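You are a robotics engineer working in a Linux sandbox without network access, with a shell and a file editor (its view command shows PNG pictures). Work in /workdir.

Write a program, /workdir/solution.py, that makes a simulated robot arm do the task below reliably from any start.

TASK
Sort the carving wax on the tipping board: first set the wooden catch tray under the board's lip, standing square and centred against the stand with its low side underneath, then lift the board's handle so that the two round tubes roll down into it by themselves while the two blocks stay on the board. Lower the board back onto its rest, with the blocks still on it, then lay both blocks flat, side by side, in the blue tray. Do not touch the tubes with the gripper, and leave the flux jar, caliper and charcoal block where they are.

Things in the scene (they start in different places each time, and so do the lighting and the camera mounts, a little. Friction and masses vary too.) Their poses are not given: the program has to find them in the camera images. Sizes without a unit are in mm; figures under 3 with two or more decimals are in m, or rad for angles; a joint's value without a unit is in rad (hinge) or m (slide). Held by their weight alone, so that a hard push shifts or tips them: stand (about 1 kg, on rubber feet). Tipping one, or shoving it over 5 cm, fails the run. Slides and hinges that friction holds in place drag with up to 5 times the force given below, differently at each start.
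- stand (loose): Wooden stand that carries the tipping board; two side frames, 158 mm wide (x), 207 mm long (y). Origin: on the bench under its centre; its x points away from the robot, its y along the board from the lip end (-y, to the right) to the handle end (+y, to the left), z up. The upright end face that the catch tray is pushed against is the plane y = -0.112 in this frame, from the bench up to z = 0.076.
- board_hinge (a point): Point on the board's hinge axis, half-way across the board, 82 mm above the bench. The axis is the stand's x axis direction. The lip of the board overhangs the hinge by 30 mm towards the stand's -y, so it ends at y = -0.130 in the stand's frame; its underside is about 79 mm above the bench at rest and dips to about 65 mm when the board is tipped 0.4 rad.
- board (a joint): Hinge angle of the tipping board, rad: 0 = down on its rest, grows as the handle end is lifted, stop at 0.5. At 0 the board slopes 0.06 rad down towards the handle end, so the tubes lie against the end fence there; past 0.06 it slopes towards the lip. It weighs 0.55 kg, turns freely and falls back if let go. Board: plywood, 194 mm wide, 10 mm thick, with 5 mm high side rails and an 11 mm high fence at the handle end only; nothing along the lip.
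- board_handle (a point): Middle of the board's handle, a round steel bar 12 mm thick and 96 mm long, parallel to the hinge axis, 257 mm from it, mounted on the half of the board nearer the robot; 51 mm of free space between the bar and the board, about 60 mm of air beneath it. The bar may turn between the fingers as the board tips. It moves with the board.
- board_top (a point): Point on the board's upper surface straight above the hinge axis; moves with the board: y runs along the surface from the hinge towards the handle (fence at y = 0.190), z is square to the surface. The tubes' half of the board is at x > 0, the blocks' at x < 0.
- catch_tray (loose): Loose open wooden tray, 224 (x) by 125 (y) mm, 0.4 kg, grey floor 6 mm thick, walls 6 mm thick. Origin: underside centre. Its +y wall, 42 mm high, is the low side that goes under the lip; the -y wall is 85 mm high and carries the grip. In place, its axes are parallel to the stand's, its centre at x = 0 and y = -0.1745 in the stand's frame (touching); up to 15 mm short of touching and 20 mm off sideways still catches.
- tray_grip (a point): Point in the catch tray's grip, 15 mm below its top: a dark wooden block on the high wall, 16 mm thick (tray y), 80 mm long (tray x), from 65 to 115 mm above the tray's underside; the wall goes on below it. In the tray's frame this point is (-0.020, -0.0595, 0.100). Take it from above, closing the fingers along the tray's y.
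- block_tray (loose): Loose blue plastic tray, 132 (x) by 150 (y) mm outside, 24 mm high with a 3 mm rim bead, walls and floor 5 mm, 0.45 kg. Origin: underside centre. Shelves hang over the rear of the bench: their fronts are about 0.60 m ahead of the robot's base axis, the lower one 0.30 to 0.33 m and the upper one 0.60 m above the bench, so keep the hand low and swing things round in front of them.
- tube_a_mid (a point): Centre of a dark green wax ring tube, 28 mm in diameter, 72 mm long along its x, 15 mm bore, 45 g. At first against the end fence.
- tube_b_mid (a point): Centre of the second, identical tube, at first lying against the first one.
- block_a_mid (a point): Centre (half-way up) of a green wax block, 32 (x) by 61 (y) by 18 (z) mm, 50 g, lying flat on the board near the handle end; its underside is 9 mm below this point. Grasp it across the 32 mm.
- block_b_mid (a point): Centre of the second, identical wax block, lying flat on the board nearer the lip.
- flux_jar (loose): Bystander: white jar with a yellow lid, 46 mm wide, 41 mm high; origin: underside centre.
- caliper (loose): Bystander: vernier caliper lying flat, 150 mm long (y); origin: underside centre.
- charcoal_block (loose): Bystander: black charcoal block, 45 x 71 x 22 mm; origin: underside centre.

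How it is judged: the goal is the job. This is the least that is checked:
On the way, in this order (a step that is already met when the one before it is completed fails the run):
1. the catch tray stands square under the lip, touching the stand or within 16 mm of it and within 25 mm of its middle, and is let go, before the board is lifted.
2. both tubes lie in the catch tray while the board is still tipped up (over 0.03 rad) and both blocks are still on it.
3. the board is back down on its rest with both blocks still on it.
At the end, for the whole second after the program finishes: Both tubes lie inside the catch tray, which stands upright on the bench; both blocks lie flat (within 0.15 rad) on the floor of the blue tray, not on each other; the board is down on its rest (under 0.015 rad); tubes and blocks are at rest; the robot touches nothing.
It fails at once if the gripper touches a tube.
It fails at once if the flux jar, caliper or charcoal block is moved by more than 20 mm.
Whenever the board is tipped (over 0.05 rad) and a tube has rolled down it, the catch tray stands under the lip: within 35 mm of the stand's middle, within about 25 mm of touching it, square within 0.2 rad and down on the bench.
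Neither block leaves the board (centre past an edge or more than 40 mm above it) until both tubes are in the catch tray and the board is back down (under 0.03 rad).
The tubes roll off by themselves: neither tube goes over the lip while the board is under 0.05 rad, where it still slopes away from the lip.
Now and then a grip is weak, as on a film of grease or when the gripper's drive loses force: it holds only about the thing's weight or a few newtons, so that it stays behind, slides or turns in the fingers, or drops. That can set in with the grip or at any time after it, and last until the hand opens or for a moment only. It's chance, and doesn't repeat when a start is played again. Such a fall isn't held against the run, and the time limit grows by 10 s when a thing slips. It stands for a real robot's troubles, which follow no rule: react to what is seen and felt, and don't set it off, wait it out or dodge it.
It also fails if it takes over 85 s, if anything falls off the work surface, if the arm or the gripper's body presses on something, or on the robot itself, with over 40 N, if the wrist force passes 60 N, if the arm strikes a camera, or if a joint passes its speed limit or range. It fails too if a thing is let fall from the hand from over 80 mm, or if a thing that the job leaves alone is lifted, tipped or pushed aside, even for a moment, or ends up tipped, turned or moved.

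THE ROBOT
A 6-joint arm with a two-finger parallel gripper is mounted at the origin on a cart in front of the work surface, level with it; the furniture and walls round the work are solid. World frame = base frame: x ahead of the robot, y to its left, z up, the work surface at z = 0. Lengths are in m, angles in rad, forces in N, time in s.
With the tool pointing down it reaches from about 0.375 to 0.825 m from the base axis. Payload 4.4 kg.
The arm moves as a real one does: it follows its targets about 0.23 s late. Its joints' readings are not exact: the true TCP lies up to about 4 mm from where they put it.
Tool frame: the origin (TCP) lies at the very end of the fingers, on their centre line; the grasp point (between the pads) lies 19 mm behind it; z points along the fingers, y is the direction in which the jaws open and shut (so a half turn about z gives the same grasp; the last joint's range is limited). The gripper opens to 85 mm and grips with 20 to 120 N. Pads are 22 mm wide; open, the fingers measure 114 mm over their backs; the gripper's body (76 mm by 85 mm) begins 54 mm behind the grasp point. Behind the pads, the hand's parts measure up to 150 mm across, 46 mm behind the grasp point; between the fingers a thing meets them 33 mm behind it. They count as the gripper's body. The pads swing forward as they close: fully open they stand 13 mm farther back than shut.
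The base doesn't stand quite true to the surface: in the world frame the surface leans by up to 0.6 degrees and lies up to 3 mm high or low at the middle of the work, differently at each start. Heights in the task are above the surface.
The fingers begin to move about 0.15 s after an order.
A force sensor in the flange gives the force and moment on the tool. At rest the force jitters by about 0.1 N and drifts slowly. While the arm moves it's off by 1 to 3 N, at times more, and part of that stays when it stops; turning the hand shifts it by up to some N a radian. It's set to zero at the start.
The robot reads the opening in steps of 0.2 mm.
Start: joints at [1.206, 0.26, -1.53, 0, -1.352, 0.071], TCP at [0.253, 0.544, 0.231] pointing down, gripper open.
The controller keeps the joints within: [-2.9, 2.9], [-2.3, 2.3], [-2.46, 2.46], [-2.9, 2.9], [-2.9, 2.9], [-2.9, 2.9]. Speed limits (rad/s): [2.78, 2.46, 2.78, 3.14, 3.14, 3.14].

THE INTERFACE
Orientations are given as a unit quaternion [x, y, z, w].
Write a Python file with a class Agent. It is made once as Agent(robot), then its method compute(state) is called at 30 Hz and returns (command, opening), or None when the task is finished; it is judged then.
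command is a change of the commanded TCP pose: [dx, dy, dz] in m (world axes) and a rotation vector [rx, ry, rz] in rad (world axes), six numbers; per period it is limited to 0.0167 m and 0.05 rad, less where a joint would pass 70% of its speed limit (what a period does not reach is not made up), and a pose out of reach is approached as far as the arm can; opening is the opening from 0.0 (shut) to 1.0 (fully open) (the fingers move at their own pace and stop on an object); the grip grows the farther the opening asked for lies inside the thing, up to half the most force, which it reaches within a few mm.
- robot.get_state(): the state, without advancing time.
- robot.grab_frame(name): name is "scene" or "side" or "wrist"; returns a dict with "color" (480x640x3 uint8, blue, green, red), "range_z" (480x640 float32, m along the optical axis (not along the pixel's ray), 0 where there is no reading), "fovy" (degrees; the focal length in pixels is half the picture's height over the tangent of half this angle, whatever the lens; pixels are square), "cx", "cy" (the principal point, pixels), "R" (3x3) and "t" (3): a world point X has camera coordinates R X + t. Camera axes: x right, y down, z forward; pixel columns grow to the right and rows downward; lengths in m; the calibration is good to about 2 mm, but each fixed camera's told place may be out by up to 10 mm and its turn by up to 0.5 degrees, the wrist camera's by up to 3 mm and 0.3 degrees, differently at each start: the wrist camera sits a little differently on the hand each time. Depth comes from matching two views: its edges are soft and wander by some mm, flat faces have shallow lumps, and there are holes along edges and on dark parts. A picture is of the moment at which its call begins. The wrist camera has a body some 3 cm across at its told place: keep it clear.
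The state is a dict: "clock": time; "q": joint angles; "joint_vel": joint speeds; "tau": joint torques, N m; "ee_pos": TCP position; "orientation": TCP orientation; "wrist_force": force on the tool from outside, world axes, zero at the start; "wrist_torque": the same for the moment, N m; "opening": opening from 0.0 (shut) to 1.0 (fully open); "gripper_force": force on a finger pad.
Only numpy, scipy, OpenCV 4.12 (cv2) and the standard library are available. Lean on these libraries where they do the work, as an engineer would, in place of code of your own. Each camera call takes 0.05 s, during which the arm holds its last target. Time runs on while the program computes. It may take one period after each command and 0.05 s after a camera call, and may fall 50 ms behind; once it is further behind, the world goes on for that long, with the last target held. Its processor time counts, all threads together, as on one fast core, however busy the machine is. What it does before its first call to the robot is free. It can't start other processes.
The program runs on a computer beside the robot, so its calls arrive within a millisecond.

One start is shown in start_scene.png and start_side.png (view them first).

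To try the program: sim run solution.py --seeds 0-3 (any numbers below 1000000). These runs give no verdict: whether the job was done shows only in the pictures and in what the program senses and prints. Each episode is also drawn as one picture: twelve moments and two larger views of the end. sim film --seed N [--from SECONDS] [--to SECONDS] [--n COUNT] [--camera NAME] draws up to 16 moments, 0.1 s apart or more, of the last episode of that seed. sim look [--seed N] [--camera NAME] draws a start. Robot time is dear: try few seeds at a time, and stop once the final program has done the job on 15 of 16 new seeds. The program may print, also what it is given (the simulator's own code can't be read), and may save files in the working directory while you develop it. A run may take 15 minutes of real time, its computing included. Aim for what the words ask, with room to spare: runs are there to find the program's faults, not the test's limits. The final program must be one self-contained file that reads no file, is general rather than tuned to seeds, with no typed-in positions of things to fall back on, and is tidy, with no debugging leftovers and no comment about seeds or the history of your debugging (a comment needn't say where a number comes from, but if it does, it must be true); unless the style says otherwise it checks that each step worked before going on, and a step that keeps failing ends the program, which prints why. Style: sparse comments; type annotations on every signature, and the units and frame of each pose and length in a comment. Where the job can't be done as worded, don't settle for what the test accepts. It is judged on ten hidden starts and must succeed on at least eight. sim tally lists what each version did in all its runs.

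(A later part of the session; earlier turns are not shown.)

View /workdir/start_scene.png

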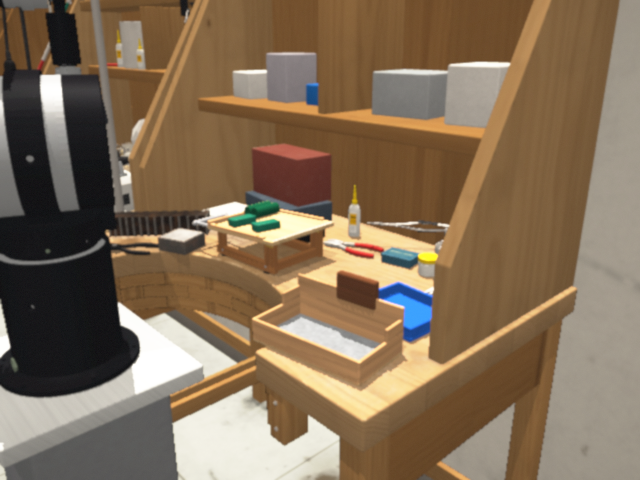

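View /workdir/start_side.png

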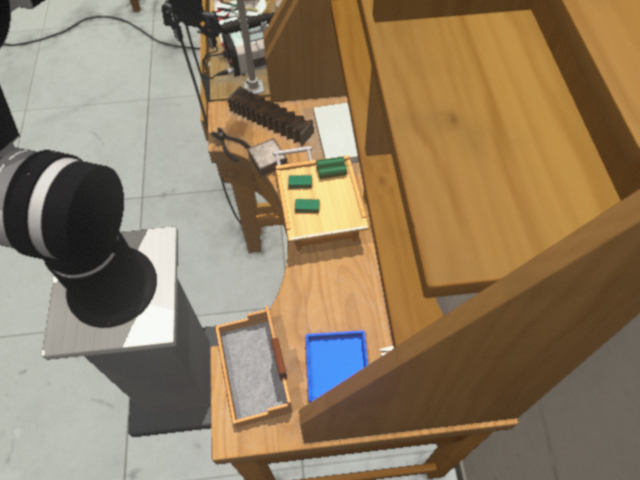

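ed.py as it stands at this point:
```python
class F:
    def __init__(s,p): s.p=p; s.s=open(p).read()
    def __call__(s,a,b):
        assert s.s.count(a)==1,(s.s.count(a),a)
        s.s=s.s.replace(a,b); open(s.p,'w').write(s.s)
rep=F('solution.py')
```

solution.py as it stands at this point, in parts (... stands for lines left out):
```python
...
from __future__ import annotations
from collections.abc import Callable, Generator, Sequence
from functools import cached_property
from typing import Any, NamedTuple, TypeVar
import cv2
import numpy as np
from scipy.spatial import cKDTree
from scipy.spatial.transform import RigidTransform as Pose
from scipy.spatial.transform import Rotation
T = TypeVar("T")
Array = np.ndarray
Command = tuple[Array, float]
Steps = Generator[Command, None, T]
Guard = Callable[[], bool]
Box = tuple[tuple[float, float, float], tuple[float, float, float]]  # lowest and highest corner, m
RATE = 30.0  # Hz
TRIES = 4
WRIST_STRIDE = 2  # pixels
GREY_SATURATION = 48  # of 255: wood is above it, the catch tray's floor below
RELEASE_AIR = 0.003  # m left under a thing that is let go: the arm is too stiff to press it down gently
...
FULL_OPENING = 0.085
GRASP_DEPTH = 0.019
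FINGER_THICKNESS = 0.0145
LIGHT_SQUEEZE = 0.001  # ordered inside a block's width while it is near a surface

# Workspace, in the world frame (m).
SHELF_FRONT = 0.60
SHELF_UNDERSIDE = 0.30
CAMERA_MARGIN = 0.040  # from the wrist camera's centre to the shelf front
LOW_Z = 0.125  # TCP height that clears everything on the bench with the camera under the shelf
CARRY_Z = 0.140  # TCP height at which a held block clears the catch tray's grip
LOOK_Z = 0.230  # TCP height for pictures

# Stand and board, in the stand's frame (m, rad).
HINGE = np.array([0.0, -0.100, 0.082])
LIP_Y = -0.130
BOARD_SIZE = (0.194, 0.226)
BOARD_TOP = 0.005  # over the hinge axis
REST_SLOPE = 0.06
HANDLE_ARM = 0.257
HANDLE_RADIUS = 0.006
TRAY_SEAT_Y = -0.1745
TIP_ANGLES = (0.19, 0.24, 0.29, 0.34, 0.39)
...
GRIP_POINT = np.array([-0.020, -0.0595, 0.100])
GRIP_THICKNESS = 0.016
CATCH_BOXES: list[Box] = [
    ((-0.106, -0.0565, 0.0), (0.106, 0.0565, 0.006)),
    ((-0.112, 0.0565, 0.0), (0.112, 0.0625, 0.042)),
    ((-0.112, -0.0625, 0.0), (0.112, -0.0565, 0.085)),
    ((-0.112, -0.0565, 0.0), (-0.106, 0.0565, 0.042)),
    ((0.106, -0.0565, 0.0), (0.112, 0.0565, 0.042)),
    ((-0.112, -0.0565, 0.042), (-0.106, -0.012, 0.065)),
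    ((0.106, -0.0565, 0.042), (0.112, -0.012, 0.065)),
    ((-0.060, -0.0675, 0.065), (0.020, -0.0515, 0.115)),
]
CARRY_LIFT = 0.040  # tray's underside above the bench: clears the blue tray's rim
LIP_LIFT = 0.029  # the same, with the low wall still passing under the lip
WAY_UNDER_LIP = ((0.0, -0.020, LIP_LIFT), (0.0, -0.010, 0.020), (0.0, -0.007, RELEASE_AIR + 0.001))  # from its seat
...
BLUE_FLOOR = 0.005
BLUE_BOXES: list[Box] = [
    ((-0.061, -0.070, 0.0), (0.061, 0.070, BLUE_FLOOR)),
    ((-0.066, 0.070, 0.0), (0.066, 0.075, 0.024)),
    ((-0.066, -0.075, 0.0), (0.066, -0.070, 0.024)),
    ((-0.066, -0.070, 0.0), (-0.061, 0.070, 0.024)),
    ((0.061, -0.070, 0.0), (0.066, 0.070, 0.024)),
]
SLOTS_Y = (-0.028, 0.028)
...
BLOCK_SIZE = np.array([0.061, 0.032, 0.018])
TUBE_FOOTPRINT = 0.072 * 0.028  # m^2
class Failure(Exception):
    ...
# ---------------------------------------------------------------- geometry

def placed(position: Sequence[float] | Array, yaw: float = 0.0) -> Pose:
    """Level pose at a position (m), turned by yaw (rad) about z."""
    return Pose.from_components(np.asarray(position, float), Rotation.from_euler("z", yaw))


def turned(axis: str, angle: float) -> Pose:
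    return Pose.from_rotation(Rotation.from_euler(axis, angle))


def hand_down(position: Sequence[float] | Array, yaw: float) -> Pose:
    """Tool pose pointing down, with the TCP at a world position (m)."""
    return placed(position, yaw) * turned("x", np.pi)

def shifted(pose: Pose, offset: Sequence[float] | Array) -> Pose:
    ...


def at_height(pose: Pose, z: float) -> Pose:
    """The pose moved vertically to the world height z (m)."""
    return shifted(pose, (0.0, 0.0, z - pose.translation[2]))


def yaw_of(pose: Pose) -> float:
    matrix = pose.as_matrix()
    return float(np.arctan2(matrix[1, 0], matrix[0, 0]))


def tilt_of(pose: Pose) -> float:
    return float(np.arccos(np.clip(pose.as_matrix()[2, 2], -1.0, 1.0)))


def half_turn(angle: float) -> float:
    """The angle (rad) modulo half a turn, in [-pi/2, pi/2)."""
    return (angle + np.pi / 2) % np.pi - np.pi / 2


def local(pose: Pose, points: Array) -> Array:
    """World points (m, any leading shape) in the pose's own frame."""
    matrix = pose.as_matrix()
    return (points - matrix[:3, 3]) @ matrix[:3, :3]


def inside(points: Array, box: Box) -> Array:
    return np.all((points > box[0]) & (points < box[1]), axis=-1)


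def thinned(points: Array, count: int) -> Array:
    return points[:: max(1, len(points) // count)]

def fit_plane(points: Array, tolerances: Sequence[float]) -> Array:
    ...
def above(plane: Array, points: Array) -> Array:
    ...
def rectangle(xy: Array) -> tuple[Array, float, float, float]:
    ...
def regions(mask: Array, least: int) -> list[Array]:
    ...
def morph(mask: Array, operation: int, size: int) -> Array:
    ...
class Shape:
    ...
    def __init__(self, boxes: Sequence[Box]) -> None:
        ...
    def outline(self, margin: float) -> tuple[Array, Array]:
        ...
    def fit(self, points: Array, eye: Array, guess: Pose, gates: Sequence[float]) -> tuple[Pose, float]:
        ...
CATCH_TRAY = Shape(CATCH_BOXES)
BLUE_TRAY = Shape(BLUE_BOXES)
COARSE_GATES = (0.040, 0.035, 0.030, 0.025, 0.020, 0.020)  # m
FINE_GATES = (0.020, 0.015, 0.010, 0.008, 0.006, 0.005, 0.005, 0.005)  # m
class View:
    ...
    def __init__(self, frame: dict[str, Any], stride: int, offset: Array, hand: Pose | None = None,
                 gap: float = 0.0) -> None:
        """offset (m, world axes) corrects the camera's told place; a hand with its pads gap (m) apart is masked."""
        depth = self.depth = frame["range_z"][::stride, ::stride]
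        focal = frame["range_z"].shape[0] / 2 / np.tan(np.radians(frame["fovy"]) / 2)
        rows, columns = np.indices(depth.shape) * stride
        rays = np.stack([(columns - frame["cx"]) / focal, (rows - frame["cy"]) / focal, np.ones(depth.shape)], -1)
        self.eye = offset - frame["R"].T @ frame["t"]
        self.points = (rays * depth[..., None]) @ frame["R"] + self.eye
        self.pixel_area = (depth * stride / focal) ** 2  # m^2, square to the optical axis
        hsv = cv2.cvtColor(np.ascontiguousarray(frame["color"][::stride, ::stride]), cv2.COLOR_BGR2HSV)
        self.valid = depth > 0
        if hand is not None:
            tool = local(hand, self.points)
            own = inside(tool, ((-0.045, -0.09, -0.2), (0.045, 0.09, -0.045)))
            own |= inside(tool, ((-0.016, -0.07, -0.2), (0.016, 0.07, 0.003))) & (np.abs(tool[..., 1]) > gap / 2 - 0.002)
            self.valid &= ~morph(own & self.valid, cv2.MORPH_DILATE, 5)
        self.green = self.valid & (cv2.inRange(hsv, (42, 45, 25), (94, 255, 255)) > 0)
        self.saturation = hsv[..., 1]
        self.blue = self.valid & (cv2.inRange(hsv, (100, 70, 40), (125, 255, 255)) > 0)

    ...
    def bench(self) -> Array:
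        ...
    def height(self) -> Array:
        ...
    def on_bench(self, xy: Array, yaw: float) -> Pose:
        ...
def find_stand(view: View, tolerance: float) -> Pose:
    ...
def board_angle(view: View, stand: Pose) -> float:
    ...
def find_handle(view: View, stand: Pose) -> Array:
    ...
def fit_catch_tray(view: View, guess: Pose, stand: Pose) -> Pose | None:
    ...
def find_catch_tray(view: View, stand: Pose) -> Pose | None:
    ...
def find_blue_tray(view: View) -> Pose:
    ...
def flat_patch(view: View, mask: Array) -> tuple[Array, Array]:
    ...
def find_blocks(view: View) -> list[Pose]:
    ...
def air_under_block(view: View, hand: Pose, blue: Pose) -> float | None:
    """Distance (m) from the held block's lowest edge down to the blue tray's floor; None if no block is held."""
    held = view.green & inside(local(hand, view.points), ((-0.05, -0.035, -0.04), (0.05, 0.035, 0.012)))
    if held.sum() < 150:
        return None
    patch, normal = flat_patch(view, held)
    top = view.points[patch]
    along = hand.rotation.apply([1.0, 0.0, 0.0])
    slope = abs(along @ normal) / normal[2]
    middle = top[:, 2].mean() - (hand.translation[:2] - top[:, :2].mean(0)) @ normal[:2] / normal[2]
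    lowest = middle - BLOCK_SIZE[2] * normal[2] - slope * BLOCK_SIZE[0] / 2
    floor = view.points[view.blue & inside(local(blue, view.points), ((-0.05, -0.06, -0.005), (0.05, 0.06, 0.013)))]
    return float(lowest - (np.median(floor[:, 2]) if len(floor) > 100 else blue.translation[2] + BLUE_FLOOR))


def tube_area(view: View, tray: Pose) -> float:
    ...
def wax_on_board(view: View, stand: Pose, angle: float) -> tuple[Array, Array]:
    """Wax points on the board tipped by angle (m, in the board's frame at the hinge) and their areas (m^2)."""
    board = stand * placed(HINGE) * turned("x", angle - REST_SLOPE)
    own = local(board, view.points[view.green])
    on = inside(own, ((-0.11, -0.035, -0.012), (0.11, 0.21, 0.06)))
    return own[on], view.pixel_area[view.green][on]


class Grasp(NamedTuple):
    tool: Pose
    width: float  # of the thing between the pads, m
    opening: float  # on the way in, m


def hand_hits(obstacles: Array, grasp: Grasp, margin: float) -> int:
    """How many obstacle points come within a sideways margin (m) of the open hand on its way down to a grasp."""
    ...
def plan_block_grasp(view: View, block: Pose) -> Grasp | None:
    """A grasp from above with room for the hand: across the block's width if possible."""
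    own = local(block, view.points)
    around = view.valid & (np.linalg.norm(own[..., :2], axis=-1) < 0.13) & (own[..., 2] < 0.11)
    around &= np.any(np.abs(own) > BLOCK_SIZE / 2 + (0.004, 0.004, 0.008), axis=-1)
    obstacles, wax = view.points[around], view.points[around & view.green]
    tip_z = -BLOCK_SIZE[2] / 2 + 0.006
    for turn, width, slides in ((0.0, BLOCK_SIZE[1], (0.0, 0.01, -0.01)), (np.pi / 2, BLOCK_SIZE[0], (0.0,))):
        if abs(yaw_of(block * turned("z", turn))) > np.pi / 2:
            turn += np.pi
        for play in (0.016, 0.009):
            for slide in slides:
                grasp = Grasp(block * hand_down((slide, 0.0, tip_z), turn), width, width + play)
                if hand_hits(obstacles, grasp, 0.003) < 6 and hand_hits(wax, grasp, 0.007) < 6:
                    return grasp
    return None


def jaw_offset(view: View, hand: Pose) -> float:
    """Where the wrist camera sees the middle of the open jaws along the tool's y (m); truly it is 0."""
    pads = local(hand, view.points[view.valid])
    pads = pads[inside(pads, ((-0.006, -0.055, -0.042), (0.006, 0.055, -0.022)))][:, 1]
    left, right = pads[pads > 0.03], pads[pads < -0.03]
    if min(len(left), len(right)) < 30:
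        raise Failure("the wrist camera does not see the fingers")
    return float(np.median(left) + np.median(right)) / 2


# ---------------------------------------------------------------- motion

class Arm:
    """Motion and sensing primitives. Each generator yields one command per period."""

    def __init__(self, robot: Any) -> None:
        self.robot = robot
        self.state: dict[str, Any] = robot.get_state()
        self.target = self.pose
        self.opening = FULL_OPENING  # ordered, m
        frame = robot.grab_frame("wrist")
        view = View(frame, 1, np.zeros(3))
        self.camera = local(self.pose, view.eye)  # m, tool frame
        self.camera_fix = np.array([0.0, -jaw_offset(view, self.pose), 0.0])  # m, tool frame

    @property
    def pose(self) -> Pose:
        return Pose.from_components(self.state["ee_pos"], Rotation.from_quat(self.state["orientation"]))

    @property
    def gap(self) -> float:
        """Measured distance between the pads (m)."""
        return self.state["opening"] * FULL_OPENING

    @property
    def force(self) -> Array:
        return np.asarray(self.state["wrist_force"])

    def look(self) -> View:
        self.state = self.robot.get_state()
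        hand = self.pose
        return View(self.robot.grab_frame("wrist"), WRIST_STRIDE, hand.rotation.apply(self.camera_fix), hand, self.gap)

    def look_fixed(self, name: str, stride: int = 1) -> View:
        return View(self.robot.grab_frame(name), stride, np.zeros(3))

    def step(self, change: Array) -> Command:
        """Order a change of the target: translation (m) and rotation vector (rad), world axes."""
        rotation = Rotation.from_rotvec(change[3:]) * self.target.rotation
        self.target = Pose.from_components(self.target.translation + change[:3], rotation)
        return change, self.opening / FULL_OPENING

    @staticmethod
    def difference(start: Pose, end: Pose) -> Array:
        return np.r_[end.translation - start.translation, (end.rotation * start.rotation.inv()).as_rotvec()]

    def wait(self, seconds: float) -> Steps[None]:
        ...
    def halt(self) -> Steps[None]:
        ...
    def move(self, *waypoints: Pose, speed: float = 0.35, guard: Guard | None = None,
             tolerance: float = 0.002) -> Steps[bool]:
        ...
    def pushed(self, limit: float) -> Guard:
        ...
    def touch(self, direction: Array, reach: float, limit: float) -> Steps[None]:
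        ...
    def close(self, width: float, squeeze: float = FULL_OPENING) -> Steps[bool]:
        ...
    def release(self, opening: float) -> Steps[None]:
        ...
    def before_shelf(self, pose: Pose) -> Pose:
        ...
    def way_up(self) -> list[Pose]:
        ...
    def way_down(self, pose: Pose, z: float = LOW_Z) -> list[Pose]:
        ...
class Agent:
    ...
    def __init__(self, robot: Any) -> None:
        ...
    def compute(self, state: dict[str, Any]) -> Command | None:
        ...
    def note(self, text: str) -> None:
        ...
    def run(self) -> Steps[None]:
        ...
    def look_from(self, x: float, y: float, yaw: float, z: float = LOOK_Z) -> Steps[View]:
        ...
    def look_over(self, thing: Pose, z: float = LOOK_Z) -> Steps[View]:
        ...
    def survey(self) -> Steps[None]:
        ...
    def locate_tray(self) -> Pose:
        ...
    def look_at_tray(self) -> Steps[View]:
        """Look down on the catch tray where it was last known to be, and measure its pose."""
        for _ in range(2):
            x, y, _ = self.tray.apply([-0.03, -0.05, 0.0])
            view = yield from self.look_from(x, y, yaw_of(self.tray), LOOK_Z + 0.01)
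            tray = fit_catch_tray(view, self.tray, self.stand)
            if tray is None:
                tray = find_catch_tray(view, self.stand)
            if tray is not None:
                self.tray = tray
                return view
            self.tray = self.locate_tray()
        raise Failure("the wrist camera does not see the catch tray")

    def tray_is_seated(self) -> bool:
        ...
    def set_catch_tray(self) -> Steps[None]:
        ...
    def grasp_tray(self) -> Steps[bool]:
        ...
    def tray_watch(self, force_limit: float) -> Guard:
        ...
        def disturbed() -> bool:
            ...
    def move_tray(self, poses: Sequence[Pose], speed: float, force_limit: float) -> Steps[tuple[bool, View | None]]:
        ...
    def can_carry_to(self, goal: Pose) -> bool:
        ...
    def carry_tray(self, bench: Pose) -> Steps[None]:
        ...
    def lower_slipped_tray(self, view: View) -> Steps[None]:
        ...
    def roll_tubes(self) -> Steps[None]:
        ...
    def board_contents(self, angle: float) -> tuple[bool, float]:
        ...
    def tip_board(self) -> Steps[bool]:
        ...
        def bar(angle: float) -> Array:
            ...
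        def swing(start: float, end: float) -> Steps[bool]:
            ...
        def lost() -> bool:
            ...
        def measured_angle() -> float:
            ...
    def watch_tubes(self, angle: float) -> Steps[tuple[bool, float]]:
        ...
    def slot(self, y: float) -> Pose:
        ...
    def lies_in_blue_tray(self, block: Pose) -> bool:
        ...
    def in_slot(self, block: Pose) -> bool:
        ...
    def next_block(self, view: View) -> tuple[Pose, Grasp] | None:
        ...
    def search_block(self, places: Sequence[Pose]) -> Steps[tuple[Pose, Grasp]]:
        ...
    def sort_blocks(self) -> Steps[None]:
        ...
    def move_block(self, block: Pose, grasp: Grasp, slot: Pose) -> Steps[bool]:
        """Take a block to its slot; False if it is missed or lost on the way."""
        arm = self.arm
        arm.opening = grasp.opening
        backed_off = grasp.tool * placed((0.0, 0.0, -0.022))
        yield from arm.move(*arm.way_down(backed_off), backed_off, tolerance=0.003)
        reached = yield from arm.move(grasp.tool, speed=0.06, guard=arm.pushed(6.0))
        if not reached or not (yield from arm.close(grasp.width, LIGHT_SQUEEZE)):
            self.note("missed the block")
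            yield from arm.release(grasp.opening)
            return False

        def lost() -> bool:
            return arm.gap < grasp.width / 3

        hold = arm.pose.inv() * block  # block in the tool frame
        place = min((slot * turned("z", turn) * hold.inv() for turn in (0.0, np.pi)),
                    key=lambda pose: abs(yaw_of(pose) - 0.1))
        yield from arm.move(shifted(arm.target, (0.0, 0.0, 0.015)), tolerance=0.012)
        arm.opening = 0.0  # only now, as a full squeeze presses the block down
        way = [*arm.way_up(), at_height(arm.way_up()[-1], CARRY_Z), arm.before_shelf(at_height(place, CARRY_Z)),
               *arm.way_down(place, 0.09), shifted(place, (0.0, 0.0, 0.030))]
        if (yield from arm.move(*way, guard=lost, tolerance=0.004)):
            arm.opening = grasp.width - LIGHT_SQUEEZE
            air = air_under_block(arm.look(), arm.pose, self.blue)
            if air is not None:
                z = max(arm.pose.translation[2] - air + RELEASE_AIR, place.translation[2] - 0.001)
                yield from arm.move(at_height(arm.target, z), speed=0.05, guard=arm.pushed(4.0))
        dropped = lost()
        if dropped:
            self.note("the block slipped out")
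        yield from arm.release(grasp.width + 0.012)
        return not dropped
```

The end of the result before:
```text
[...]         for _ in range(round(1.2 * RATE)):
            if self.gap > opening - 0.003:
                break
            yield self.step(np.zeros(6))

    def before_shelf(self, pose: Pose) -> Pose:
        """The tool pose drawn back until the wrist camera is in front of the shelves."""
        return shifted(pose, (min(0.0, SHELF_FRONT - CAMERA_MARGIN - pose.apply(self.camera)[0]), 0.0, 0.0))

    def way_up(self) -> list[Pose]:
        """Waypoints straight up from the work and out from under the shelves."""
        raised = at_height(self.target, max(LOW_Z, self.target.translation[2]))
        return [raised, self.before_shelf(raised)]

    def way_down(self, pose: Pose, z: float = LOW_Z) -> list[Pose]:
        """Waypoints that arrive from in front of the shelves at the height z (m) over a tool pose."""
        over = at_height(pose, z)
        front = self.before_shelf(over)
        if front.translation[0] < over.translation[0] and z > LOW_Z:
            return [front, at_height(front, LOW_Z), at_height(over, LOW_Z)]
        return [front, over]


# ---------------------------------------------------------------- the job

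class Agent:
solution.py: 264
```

```bash
cd /workdir; python3 - <<'E'
from ed import *
rep('''            own |= inside(tool, ((-0.016, -0.07, -0.2), (0.016, 0.07, 0.003))) & (np.abs(tool[..., 1]) > gap / 2 - 0.002)
''','''            beside = np.abs(tool[..., 1]) > gap / 2 - 0.002
            own |= beside & inside(tool, ((-0.016, -0.07, -0.2), (0.016, 0.07, 0.003)))
''')
rep('''    top = view.points[patch]
''','''    top = view.points[patch]
    if len(top) < 50:
        return None
''')
rep("None if no block is held.","None if it is not seen.")
rep("LOOK_Z = 0.230  # TCP height for pictures\n","LOOK_Z = 0.230  # TCP height for pictures\nEASY_YAW = 0.67  # rad; hand yaws within a quarter turn of this keep the camera off the bench's side panel\n")
rep('''abs(yaw_of(block * turned("z", turn))) > np.pi / 2''','''np.cos(yaw_of(block) + turn - EASY_YAW) < 0''')
rep("abs(yaw_of(pose) - 0.1)","abs(yaw_of(pose) - EASY_YAW)")
rep('''def turned(axis: str, angle: float) -> Pose:
''','''def turned(axis: str, angle: float) -> Pose:
    """A pure turn (rad) about one of a frame's own axes."""
''')
rep('''def yaw_of(pose: Pose) -> float:
''','''def yaw_of(pose: Pose) -> float:
    """Heading (rad) of the pose's x axis in its parent frame."""
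''')
rep('''def tilt_of(pose: Pose) -> float:
''','''def tilt_of(pose: Pose) -> float:
    """Angle (rad) between the pose's z axis and its parent frame's."""
''')
rep('''def inside(points: Array, box: Box) -> Array:
''','''def inside(points: Array, box: Box | tuple[Array, Array]) -> Array:
    """Which points lie in a box given in the same frame (m)."""
''')
rep('''    def pose(self) -> Pose:
''','''    def pose(self) -> Pose:
        """Measured tool pose (world, m)."""
''')
rep('''end: Pose) -> Array:
''','''end: Pose) -> Array:
        """Translation (m) and rotation vector (rad) from one pose to another, world axes."""
''')
rep("        self.target = self.pose\n","        self.target = self.pose  # ordered tool pose (world, m)\n")
rep("    tool: Pose\n","    tool: Pose  # world, m\n")
rep("self.eye = offset - frame[\"R\"].T @ frame[\"t\"]","self.eye = offset - frame[\"R\"].T @ frame[\"t\"]  # world, m")
rep("        for _ in range(2):\n            x, y, _ = self.tray.apply([-0.03, -0.05, 0.0])","        for _ in range(2):\n            x, y = self.tray.apply([-0.03, -0.05, 0.0])[:2]")
E
awk 'length>120{print FNR}' solution.py; sim run solution.py --seeds 100-107
```

```text
seed 100: ran (48.44 s, 0.07 s of it while the program computed)
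  peaks (forces smoothed over 0.04 s; joint_speed as a share of its limit): {'wrist_N': 20.04, 'joint_speed': 0.44}
  printed:
     14.6 s  catch tray: 1 mm off centre, -1 mm from the stand, turned -0.001 rad
     21.2 s  board tipped to 0.19 rad, tubes gone
     25.6 s  board at 0.003 rad, 1.9 tubes' worth of wax in the catch tray
     35.8 s  1 of 2 blocks lie in the blue tray
     47.1 s  2 of 2 blocks lie in the blue tray
     47.1 s  done: tubes in the catch tray, board down, blocks in the blue tray
seed 101: ran (47.84 s, 0.06 s of it while the program computed)
  peaks (forces smoothed over 0.04 s; joint_speed as a share of its limit): {'wrist_N': 20.42, 'joint_speed': 0.47}
  printed:
     14.5 s  catch tray: 0 mm off centre, -1 mm from the stand, turned -0.002 rad
     20.9 s  board tipped to 0.19 rad, tubes gone
     25.2 s  board at 0.002 rad, 2.0 tubes' worth of wax in the catch tray
     35.3 s  1 of 2 blocks lie in the blue tray
     46.5 s  2 of 2 blocks lie in the blue tray
     46.5 s  done: tubes in the catch tray, board down, blocks in the blue tray
seed 102: ran (48.2 s, 0.05 s of it while the program computed)
  peaks (forces smoothed over 0.04 s; joint_speed as a share of its limit): {'wrist_N': 15.33, 'joint_speed': 0.48}
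  printed:
     14.6 s  catch tray: -0 mm off centre, 1 mm from the stand, turned 0.001 rad
     21.0 s  board tipped to 0.19 rad, tubes gone
     25.3 s  board at 0.001 rad, 1.9 tubes' worth of wax in the catch tray
     35.7 s  1 of 2 blocks lie in the blue tray
     46.9 s  2 of 2 blocks lie in the blue tray
     46.9 s  done: tubes in the catch tray, board down, blocks in the blue tray
seed 103: ran (52.43 s)
  peaks (forces smoothed over 0.04 s; joint_speed as a share of its limit): {'wrist_N': 19.17, 'joint_speed': 0.47}
  printed:
      8.2 s  the catch tray slipped or met something
      9.9 s  catch tray: -220 mm off centre, 231 mm from the stand, turned 1.479 rad
     19.9 s  catch tray: 0 mm off centre, -1 mm from the stand, turned 0.004 rad
     26.4 s  board tipped to 0.19 rad, tubes gone
     30.4 s  board at -0.000 rad, 2.0 tubes' worth of wax in the catch tray
     40.2 s  1 of 2 blocks lie in the blue tray
     51.1 s  2 of 2 blocks lie in the blue tray
     51.1 s  done: tubes in the catch tray, board down, blocks in the blue tray
seed 104: ran (48.68 s, 0.07 s of it while the program computed)
  peaks (forces smoothed over 0.04 s; joint_speed as a share of its limit): {'wrist_N': 17.26, 'joint_speed': 0.48}
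  printed:
     14.6 s  catch tray: 1 mm off centre, -1 mm from the stand, turned -0.007 rad
     21.1 s  board tipped to 0.19 rad, tubes gone
     25.4 s  board at 0.003 rad, 1.9 tubes' worth of wax in the catch tray
     35.8 s  1 of 2 blocks lie in the blue tray
     47.3 s  2 of 2 blocks lie in the blue tray
     47.3 s  done: tubes in the catch tray, board down, blocks in the blue tray
seed 105: ran (48.35 s)
  peaks (forces smoothed over 0.04 s; joint_speed as a share of its limit): {'wrist_N': 20.76, 'joint_speed': 0.47}
  printed:
     14.3 s  catch tray: -0 mm off centre, 1 mm from the stand, turned -0.003 rad
     20.9 s  board tipped to 0.19 rad, tubes gone
     25.1 s  board at 0.002 rad, 2.0 tubes' worth of wax in the catch tray
     35.5 s  1 of 2 blocks lie in the blue tray
     47.0 s  2 of 2 blocks lie in the blue tray
     47.0 s  done: tubes in the catch tray, board down, blocks in the blue tray
seed 106: ran (48.3 s, 0.07 s of it while the program computed)
  peaks (forces smoothed over 0.04 s; joint_speed as a share of its limit): {'wrist_N': 21.9, 'joint_speed': 0.47}
  printed:
     14.8 s  catch tray: 0 mm off centre, -1 mm from the stand, turned -0.003 rad
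     21.5 s  board tipped to 0.19 rad, tubes gone
     25.7 s  board at 0.004 rad, 1.9 tubes' worth of wax in the catch tray
     35.9 s  1 of 2 blocks lie in the blue tray
     47.0 s  2 of 2 blocks lie in the blue tray
     47.0 s  done: tubes in the catch tray, board down, blocks in the blue tray
seed 107: ran (52.23 s)
  peaks (forces smoothed over 0.04 s; joint_speed as a share of its limit): {'wrist_N': 28.13, 'joint_speed': 0.46}
  printed:
      8.0 s  the catch tray slipped or met something
      9.7 s  catch tray: -220 mm off centre, 203 mm from the stand, turned 1.432 rad
     19.3 s  catch tray: 1 mm off centre, -1 mm from the stand, turned -0.002 rad
     25.7 s  board tipped to 0.19 rad, tubes gone
     29.8 s  board at 0.001 rad, 2.0 tubes' worth of wax in the catch tray
     40.0 s  1 of 2 blocks lie in the blue tray
     50.9 s  2 of 2 blocks lie in the blue tray
     50.9 s  done: tubes in the catch tray, board down, blocks in the blue tray
seed 100 drawn, picture: /workdir/pics/film_55_100.png
seed 101 drawn, picture: /workdir/pics/film_55_101.png
seed 102 drawn, picture: /workdir/pics/film_55_102.png
seed 103 drawn, picture: /workdir/pics/film_55_103.png
seed 104 drawn, picture: /workdir/pics/film_55_104.png
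seed 105 drawn, picture: /workdir/pics/film_55_105.png
seed 106 drawn, picture: /workdir/pics/film_55_106.png
seed 107 drawn, picture: /workdir/pics/film_55_107.png
8 run
```

```bash
cd /workdir; sim run solution.py --seeds 108-115 | grep -v drawn; python3 - <<'E'
import cv2,glob,numpy as np
ims=[]
for s in range(100,116):
    im=cv2.imread(sorted(glob.glob(f'pics/film_*_{s}.png'))[-1]);a=np.hstack([im[675:1000,0:480],im[775:1100,780:1020]]);a=cv2.convertScaleAbs(cv2.resize(a,(480,217),interpolation=cv2.INTER_AREA),alpha=1.4);cv2.putText(a,str(s),(5,210),0,.6,(255,255,255),2);ims.append(a)
cv2.imwrite('a.png',np.vstack([np.hstack(ims[i:i+4]) for i in range(0,16,4)]))
E
```

View /workdir/a.png

```text
seed 108: ran (49.03 s, 0.11 s of it while the program computed)
  peaks (forces smoothed over 0.04 s; joint_speed as a share of its limit): {'wrist_N': 20.74, 'joint_speed': 0.45}
  printed:
     15.2 s  catch tray: 1 mm off centre, -2 mm from the stand, turned -0.005 rad
     21.9 s  board tipped to 0.19 rad, tubes gone
     26.1 s  board at 0.003 rad, 1.9 tubes' worth of wax in the catch tray
     36.5 s  1 of 2 blocks lie in the blue tray
     47.7 s  2 of 2 blocks lie in the blue tray
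     47.7 s  done: tubes in the catch tray, board down, blocks in the blue tray
seed 109: ran (48.7 s, 0.13 s of it while the program computed)
  peaks (forces smoothed over 0.04 s; joint_speed as a share of its limit): {'wrist_N': 17.81, 'joint_speed': 0.47}
  printed:
     14.6 s  catch tray: -0 mm off centre, 4 mm from the stand, turned 0.000 rad
     21.2 s  board tipped to 0.19 rad, tubes gone
     25.5 s  board at -0.000 rad, 1.9 tubes' worth of wax in the catch tray
     35.9 s  1 of 2 blocks lie in the blue tray
     47.4 s  2 of 2 blocks lie in the blue tray
     47.4 s  done: tubes in the catch tray, board down, blocks in the blue tray
seed 110: ran (48.81 s, 0.11 s of it while the program computed)
  peaks (forces smoothed over 0.04 s; joint_speed as a share of its limit): {'wrist_N': 22.06, 'joint_speed': 0.44}
  printed:
     14.9 s  catch tray: 1 mm off centre, -2 mm from the stand, turned -0.004 rad
     21.6 s  board tipped to 0.19 rad, tubes gone
     25.9 s  board at 0.003 rad, 2.0 tubes' worth of wax in the catch tray
     36.2 s  1 of 2 blocks lie in the blue tray
     47.5 s  2 of 2 blocks lie in the blue tray
     47.5 s  done: tubes in the catch tray, board down, blocks in the blue tray
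seed 111: ran (46.96 s, 0.07 s of it while the program computed)
  peaks (forces smoothed over 0.04 s; joint_speed as a share of its limit): {'wrist_N': 20.46, 'joint_speed': 0.45}
  printed:
     14.5 s  catch tray: 1 mm off centre, -1 mm from the stand, turned -0.001 rad
     21.0 s  board tipped to 0.19 rad, tubes gone
     25.0 s  board at -0.000 rad, 1.9 tubes' worth of wax in the catch tray
     34.9 s  1 of 2 blocks lie in the blue tray
     45.6 s  2 of 2 blocks lie in the blue tray
     45.6 s  done: tubes in the catch tray, board down, blocks in the blue tray
seed 112: ran (49.06 s, 0.09 s of it while the program computed)
  peaks (forces smoothed over 0.04 s; joint_speed as a share of its limit): {'wrist_N': 21.07, 'joint_speed': 0.46}
  printed:
     14.8 s  catch tray: -0 mm off centre, 0 mm from the stand, turned -0.004 rad
     21.5 s  board tipped to 0.19 rad, tubes gone
     25.9 s  board at 0.003 rad, 2.0 tubes' worth of wax in the catch tray
     36.1 s  1 of 2 blocks lie in the blue tray
     47.7 s  2 of 2 blocks lie in the blue tray
     47.7 s  done: tubes in the catch tray, board down, blocks in the blue tray
seed 113: ran (47.17 s)
  peaks (forces smoothed over 0.04 s; joint_speed as a share of its limit): {'wrist_N': 20.39, 'joint_speed': 0.44}
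  printed:
     14.3 s  catch tray: -0 mm off centre, 4 mm from the stand, turned -0.005 rad
     20.8 s  board tipped to 0.19 rad, tubes gone
     24.8 s  board at -0.000 rad, 1.9 tubes' worth of wax in the catch tray
     35.0 s  1 of 2 blocks lie in the blue tray
     45.8 s  2 of 2 blocks lie in the blue tray
     45.8 s  done: tubes in the catch tray, board down, blocks in the blue tray
seed 114: ran (47.57 s, 0.05 s of it while the program computed)
  peaks (forces smoothed over 0.04 s; joint_speed as a share of its limit): {'wrist_N': 20.54, 'joint_speed': 0.46}
  printed:
     14.3 s  catch tray: 0 mm off centre, -2 mm from the stand, turned 0.004 rad
     20.8 s  board tipped to 0.19 rad, tubes gone
     24.8 s  board at 0.002 rad, 1.9 tubes' worth of wax in the catch tray
     35.0 s  1 of 2 blocks lie in the blue tray
     46.2 s  2 of 2 blocks lie in the blue tray
     46.2 s  done: tubes in the catch tray, board down, blocks in the blue tray
seed 115: ran (48.34 s, 0.06 s of it while the program computed)
  peaks (forces smoothed over 0.04 s; joint_speed as a share of its limit): {'wrist_N': 18.57, 'joint_speed': 0.48}
  printed:
     14.4 s  catch tray: 1 mm off centre, 1 mm from the stand, turned 0.003 rad
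     20.8 s  board tipped to 0.19 rad, tubes gone
     24.9 s  board at 0.003 rad, 2.0 tubes' worth of wax in the catch tray
     35.4 s  1 of 2 blocks lie in the blue tray
     47.0 s  2 of 2 blocks lie in the blue tray
     47.0 s  done: tubes in the catch tray, board down, blocks in the blue tray
8 run
```

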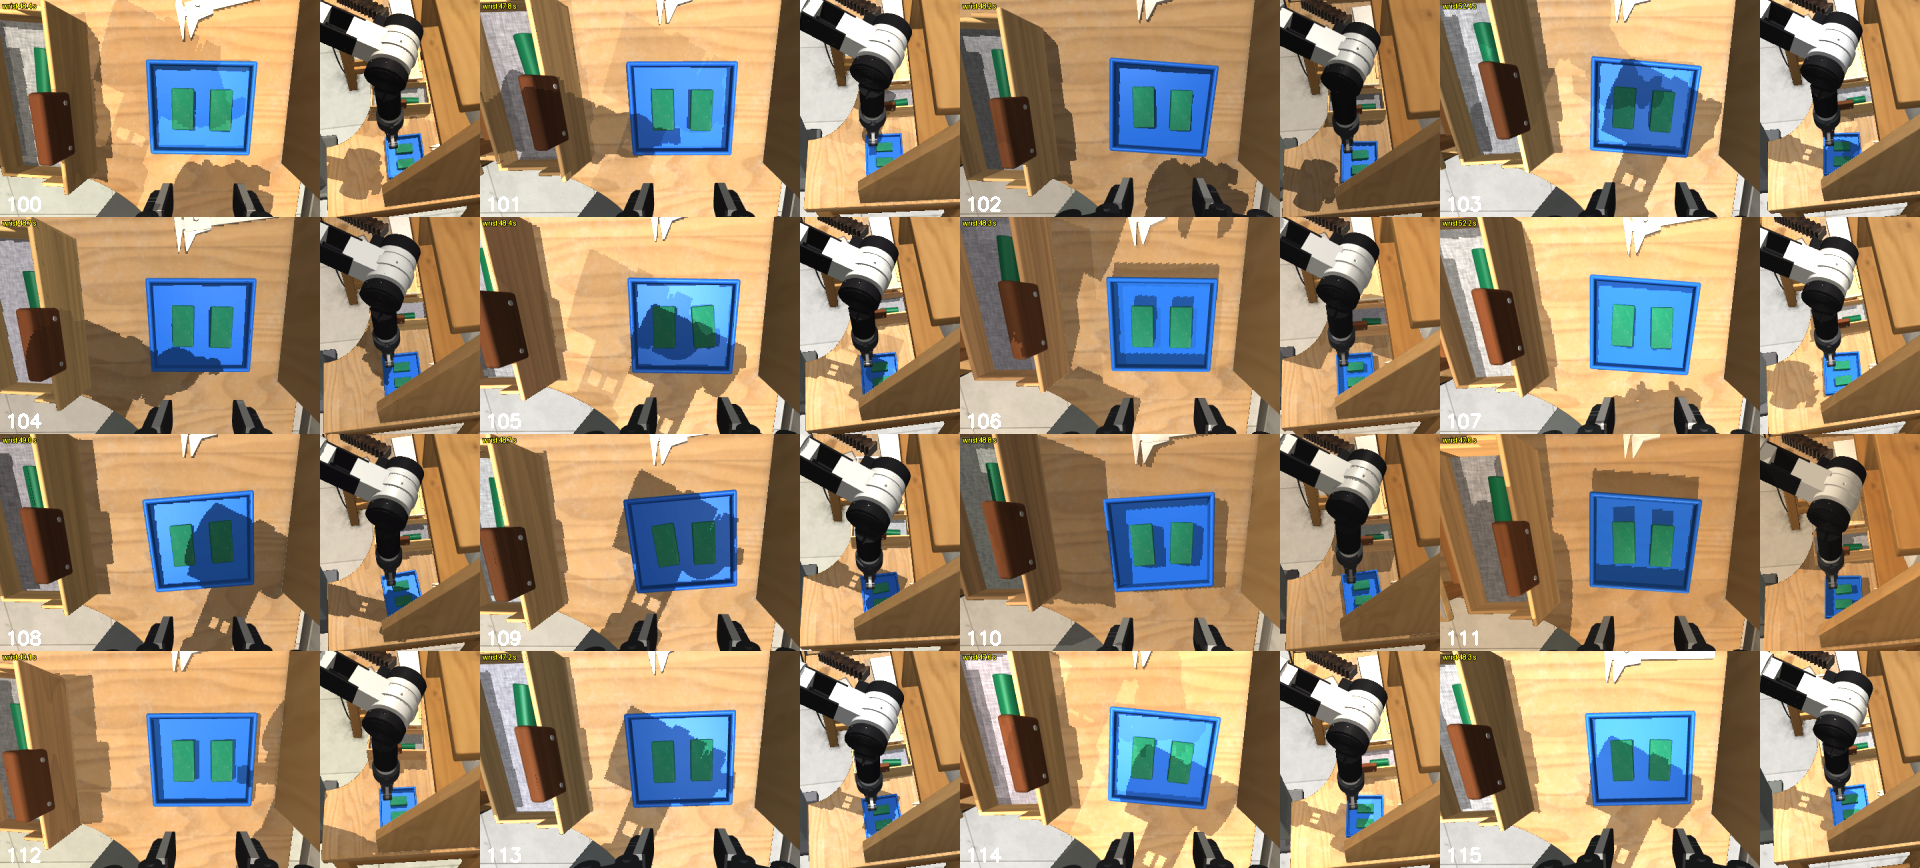

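```bash
cd /workdir; sim film --seed 107 --from 6.6 --to 13.5 --n 12; sim tally; rm -rf d __pycache__ a.png b.png c.png o.txt dev.py devi.py ed.py fr.py inj.py old.py pk.py probe*.py show.py t[0-9].py tail.py viz.py; ls . pics | head -12; grep -nE "open\(|pickle|seed" solution.py
```

```text
picture: /workdir/pics/part_2_107.png
versions 1-2: 20 runs
version 3, probe2.py: 3 runs, on seeds 0-2; peak wrist force 1 N, highest fall 0 mm, largest shift of a thing to be left alone 0 mm
version 4, dev.py: 1 runs, on seeds 0; peak wrist force 22 N, highest fall 0 mm, largest shift of a thing to be left alone 0 mm
version 5, dev.py: 1 runs, on seeds 0; peak wrist force 60 N, highest fall 0 mm, largest shift of a thing to be left alone 0 mm
version 6, dev.py: 1 runs, on seeds 0; peak wrist force 60 N, highest fall 0 mm, largest shift of a thing to be left alone 0 mm
version 7, dev.py: 1 runs, on seeds 0; peak wrist force 29 N, highest fall 43 mm, largest shift of a thing to be left alone 0 mm
version 8, dev.py: 4 runs, on seeds 1-4; peak wrist force 30 N, highest fall 61 mm, largest shift of a thing to be left alone 0 mm
version 9, devi.py: 4 runs, on seeds 1-4; peak wrist force 38 N, highest fall 104 mm, largest shift of a thing to be left alone 0 mm
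version 10, dev.py: 4 runs, on seeds 5-8; peak wrist force 29 N, highest fall 56 mm, largest shift of a thing to be left alone 0 mm
version 11, dev.py: 4 runs, on seeds 9-12; peak wrist force 24 N, highest fall 56 mm, largest shift of a thing to be left alone 0 mm
version 12, devi.py: 2 runs, on seeds 1-2; peak wrist force 20 N, highest fall 81 mm, largest shift of a thing to be left alone 0 mm
version 13, devi.py: 2 runs, on seeds 2-3; peak wrist force 22 N, highest fall 61 mm, largest shift of a thing to be left alone 0 mm
version 14, solution.py as it stands: 16 runs, on seeds 100-115; peak wrist force 28 N, highest fall 61 mm, largest shift of a thing to be left alone 0 mm
.:
pics
solution.py
start_scene.png
start_side.png

pics:
film_23_0.png
film_23_1.png
film_23_2.png
film_24_0.png
film_25_0.png
```

View /workdir/pics/part_2_107.png

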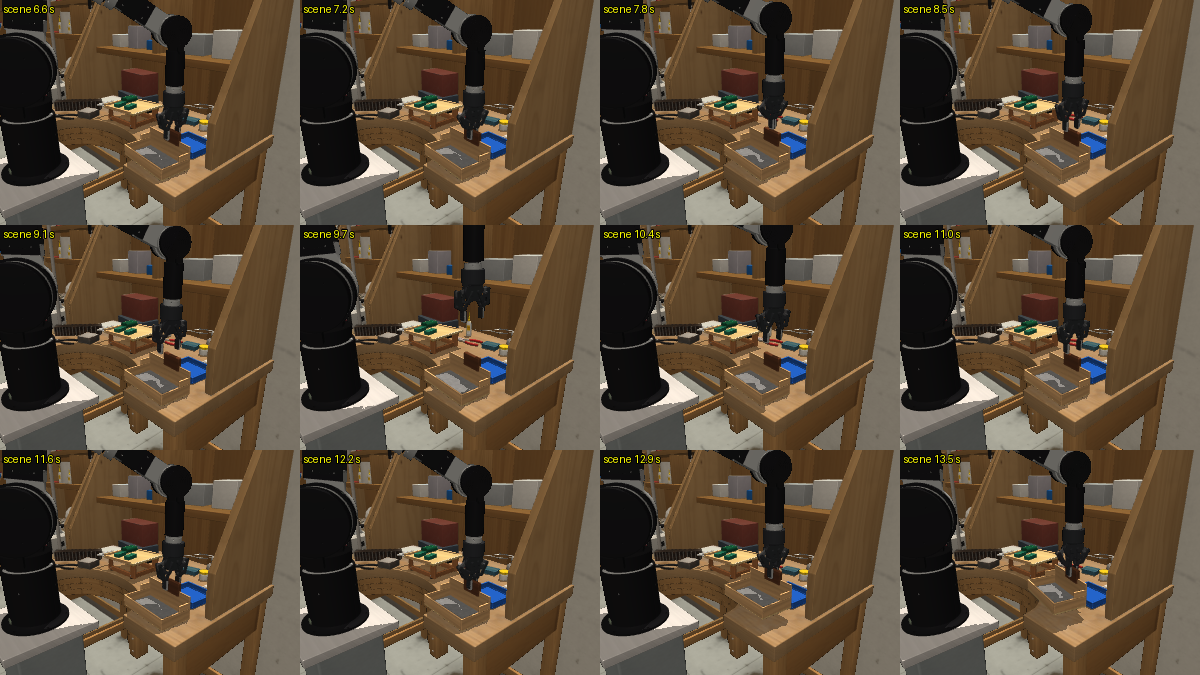

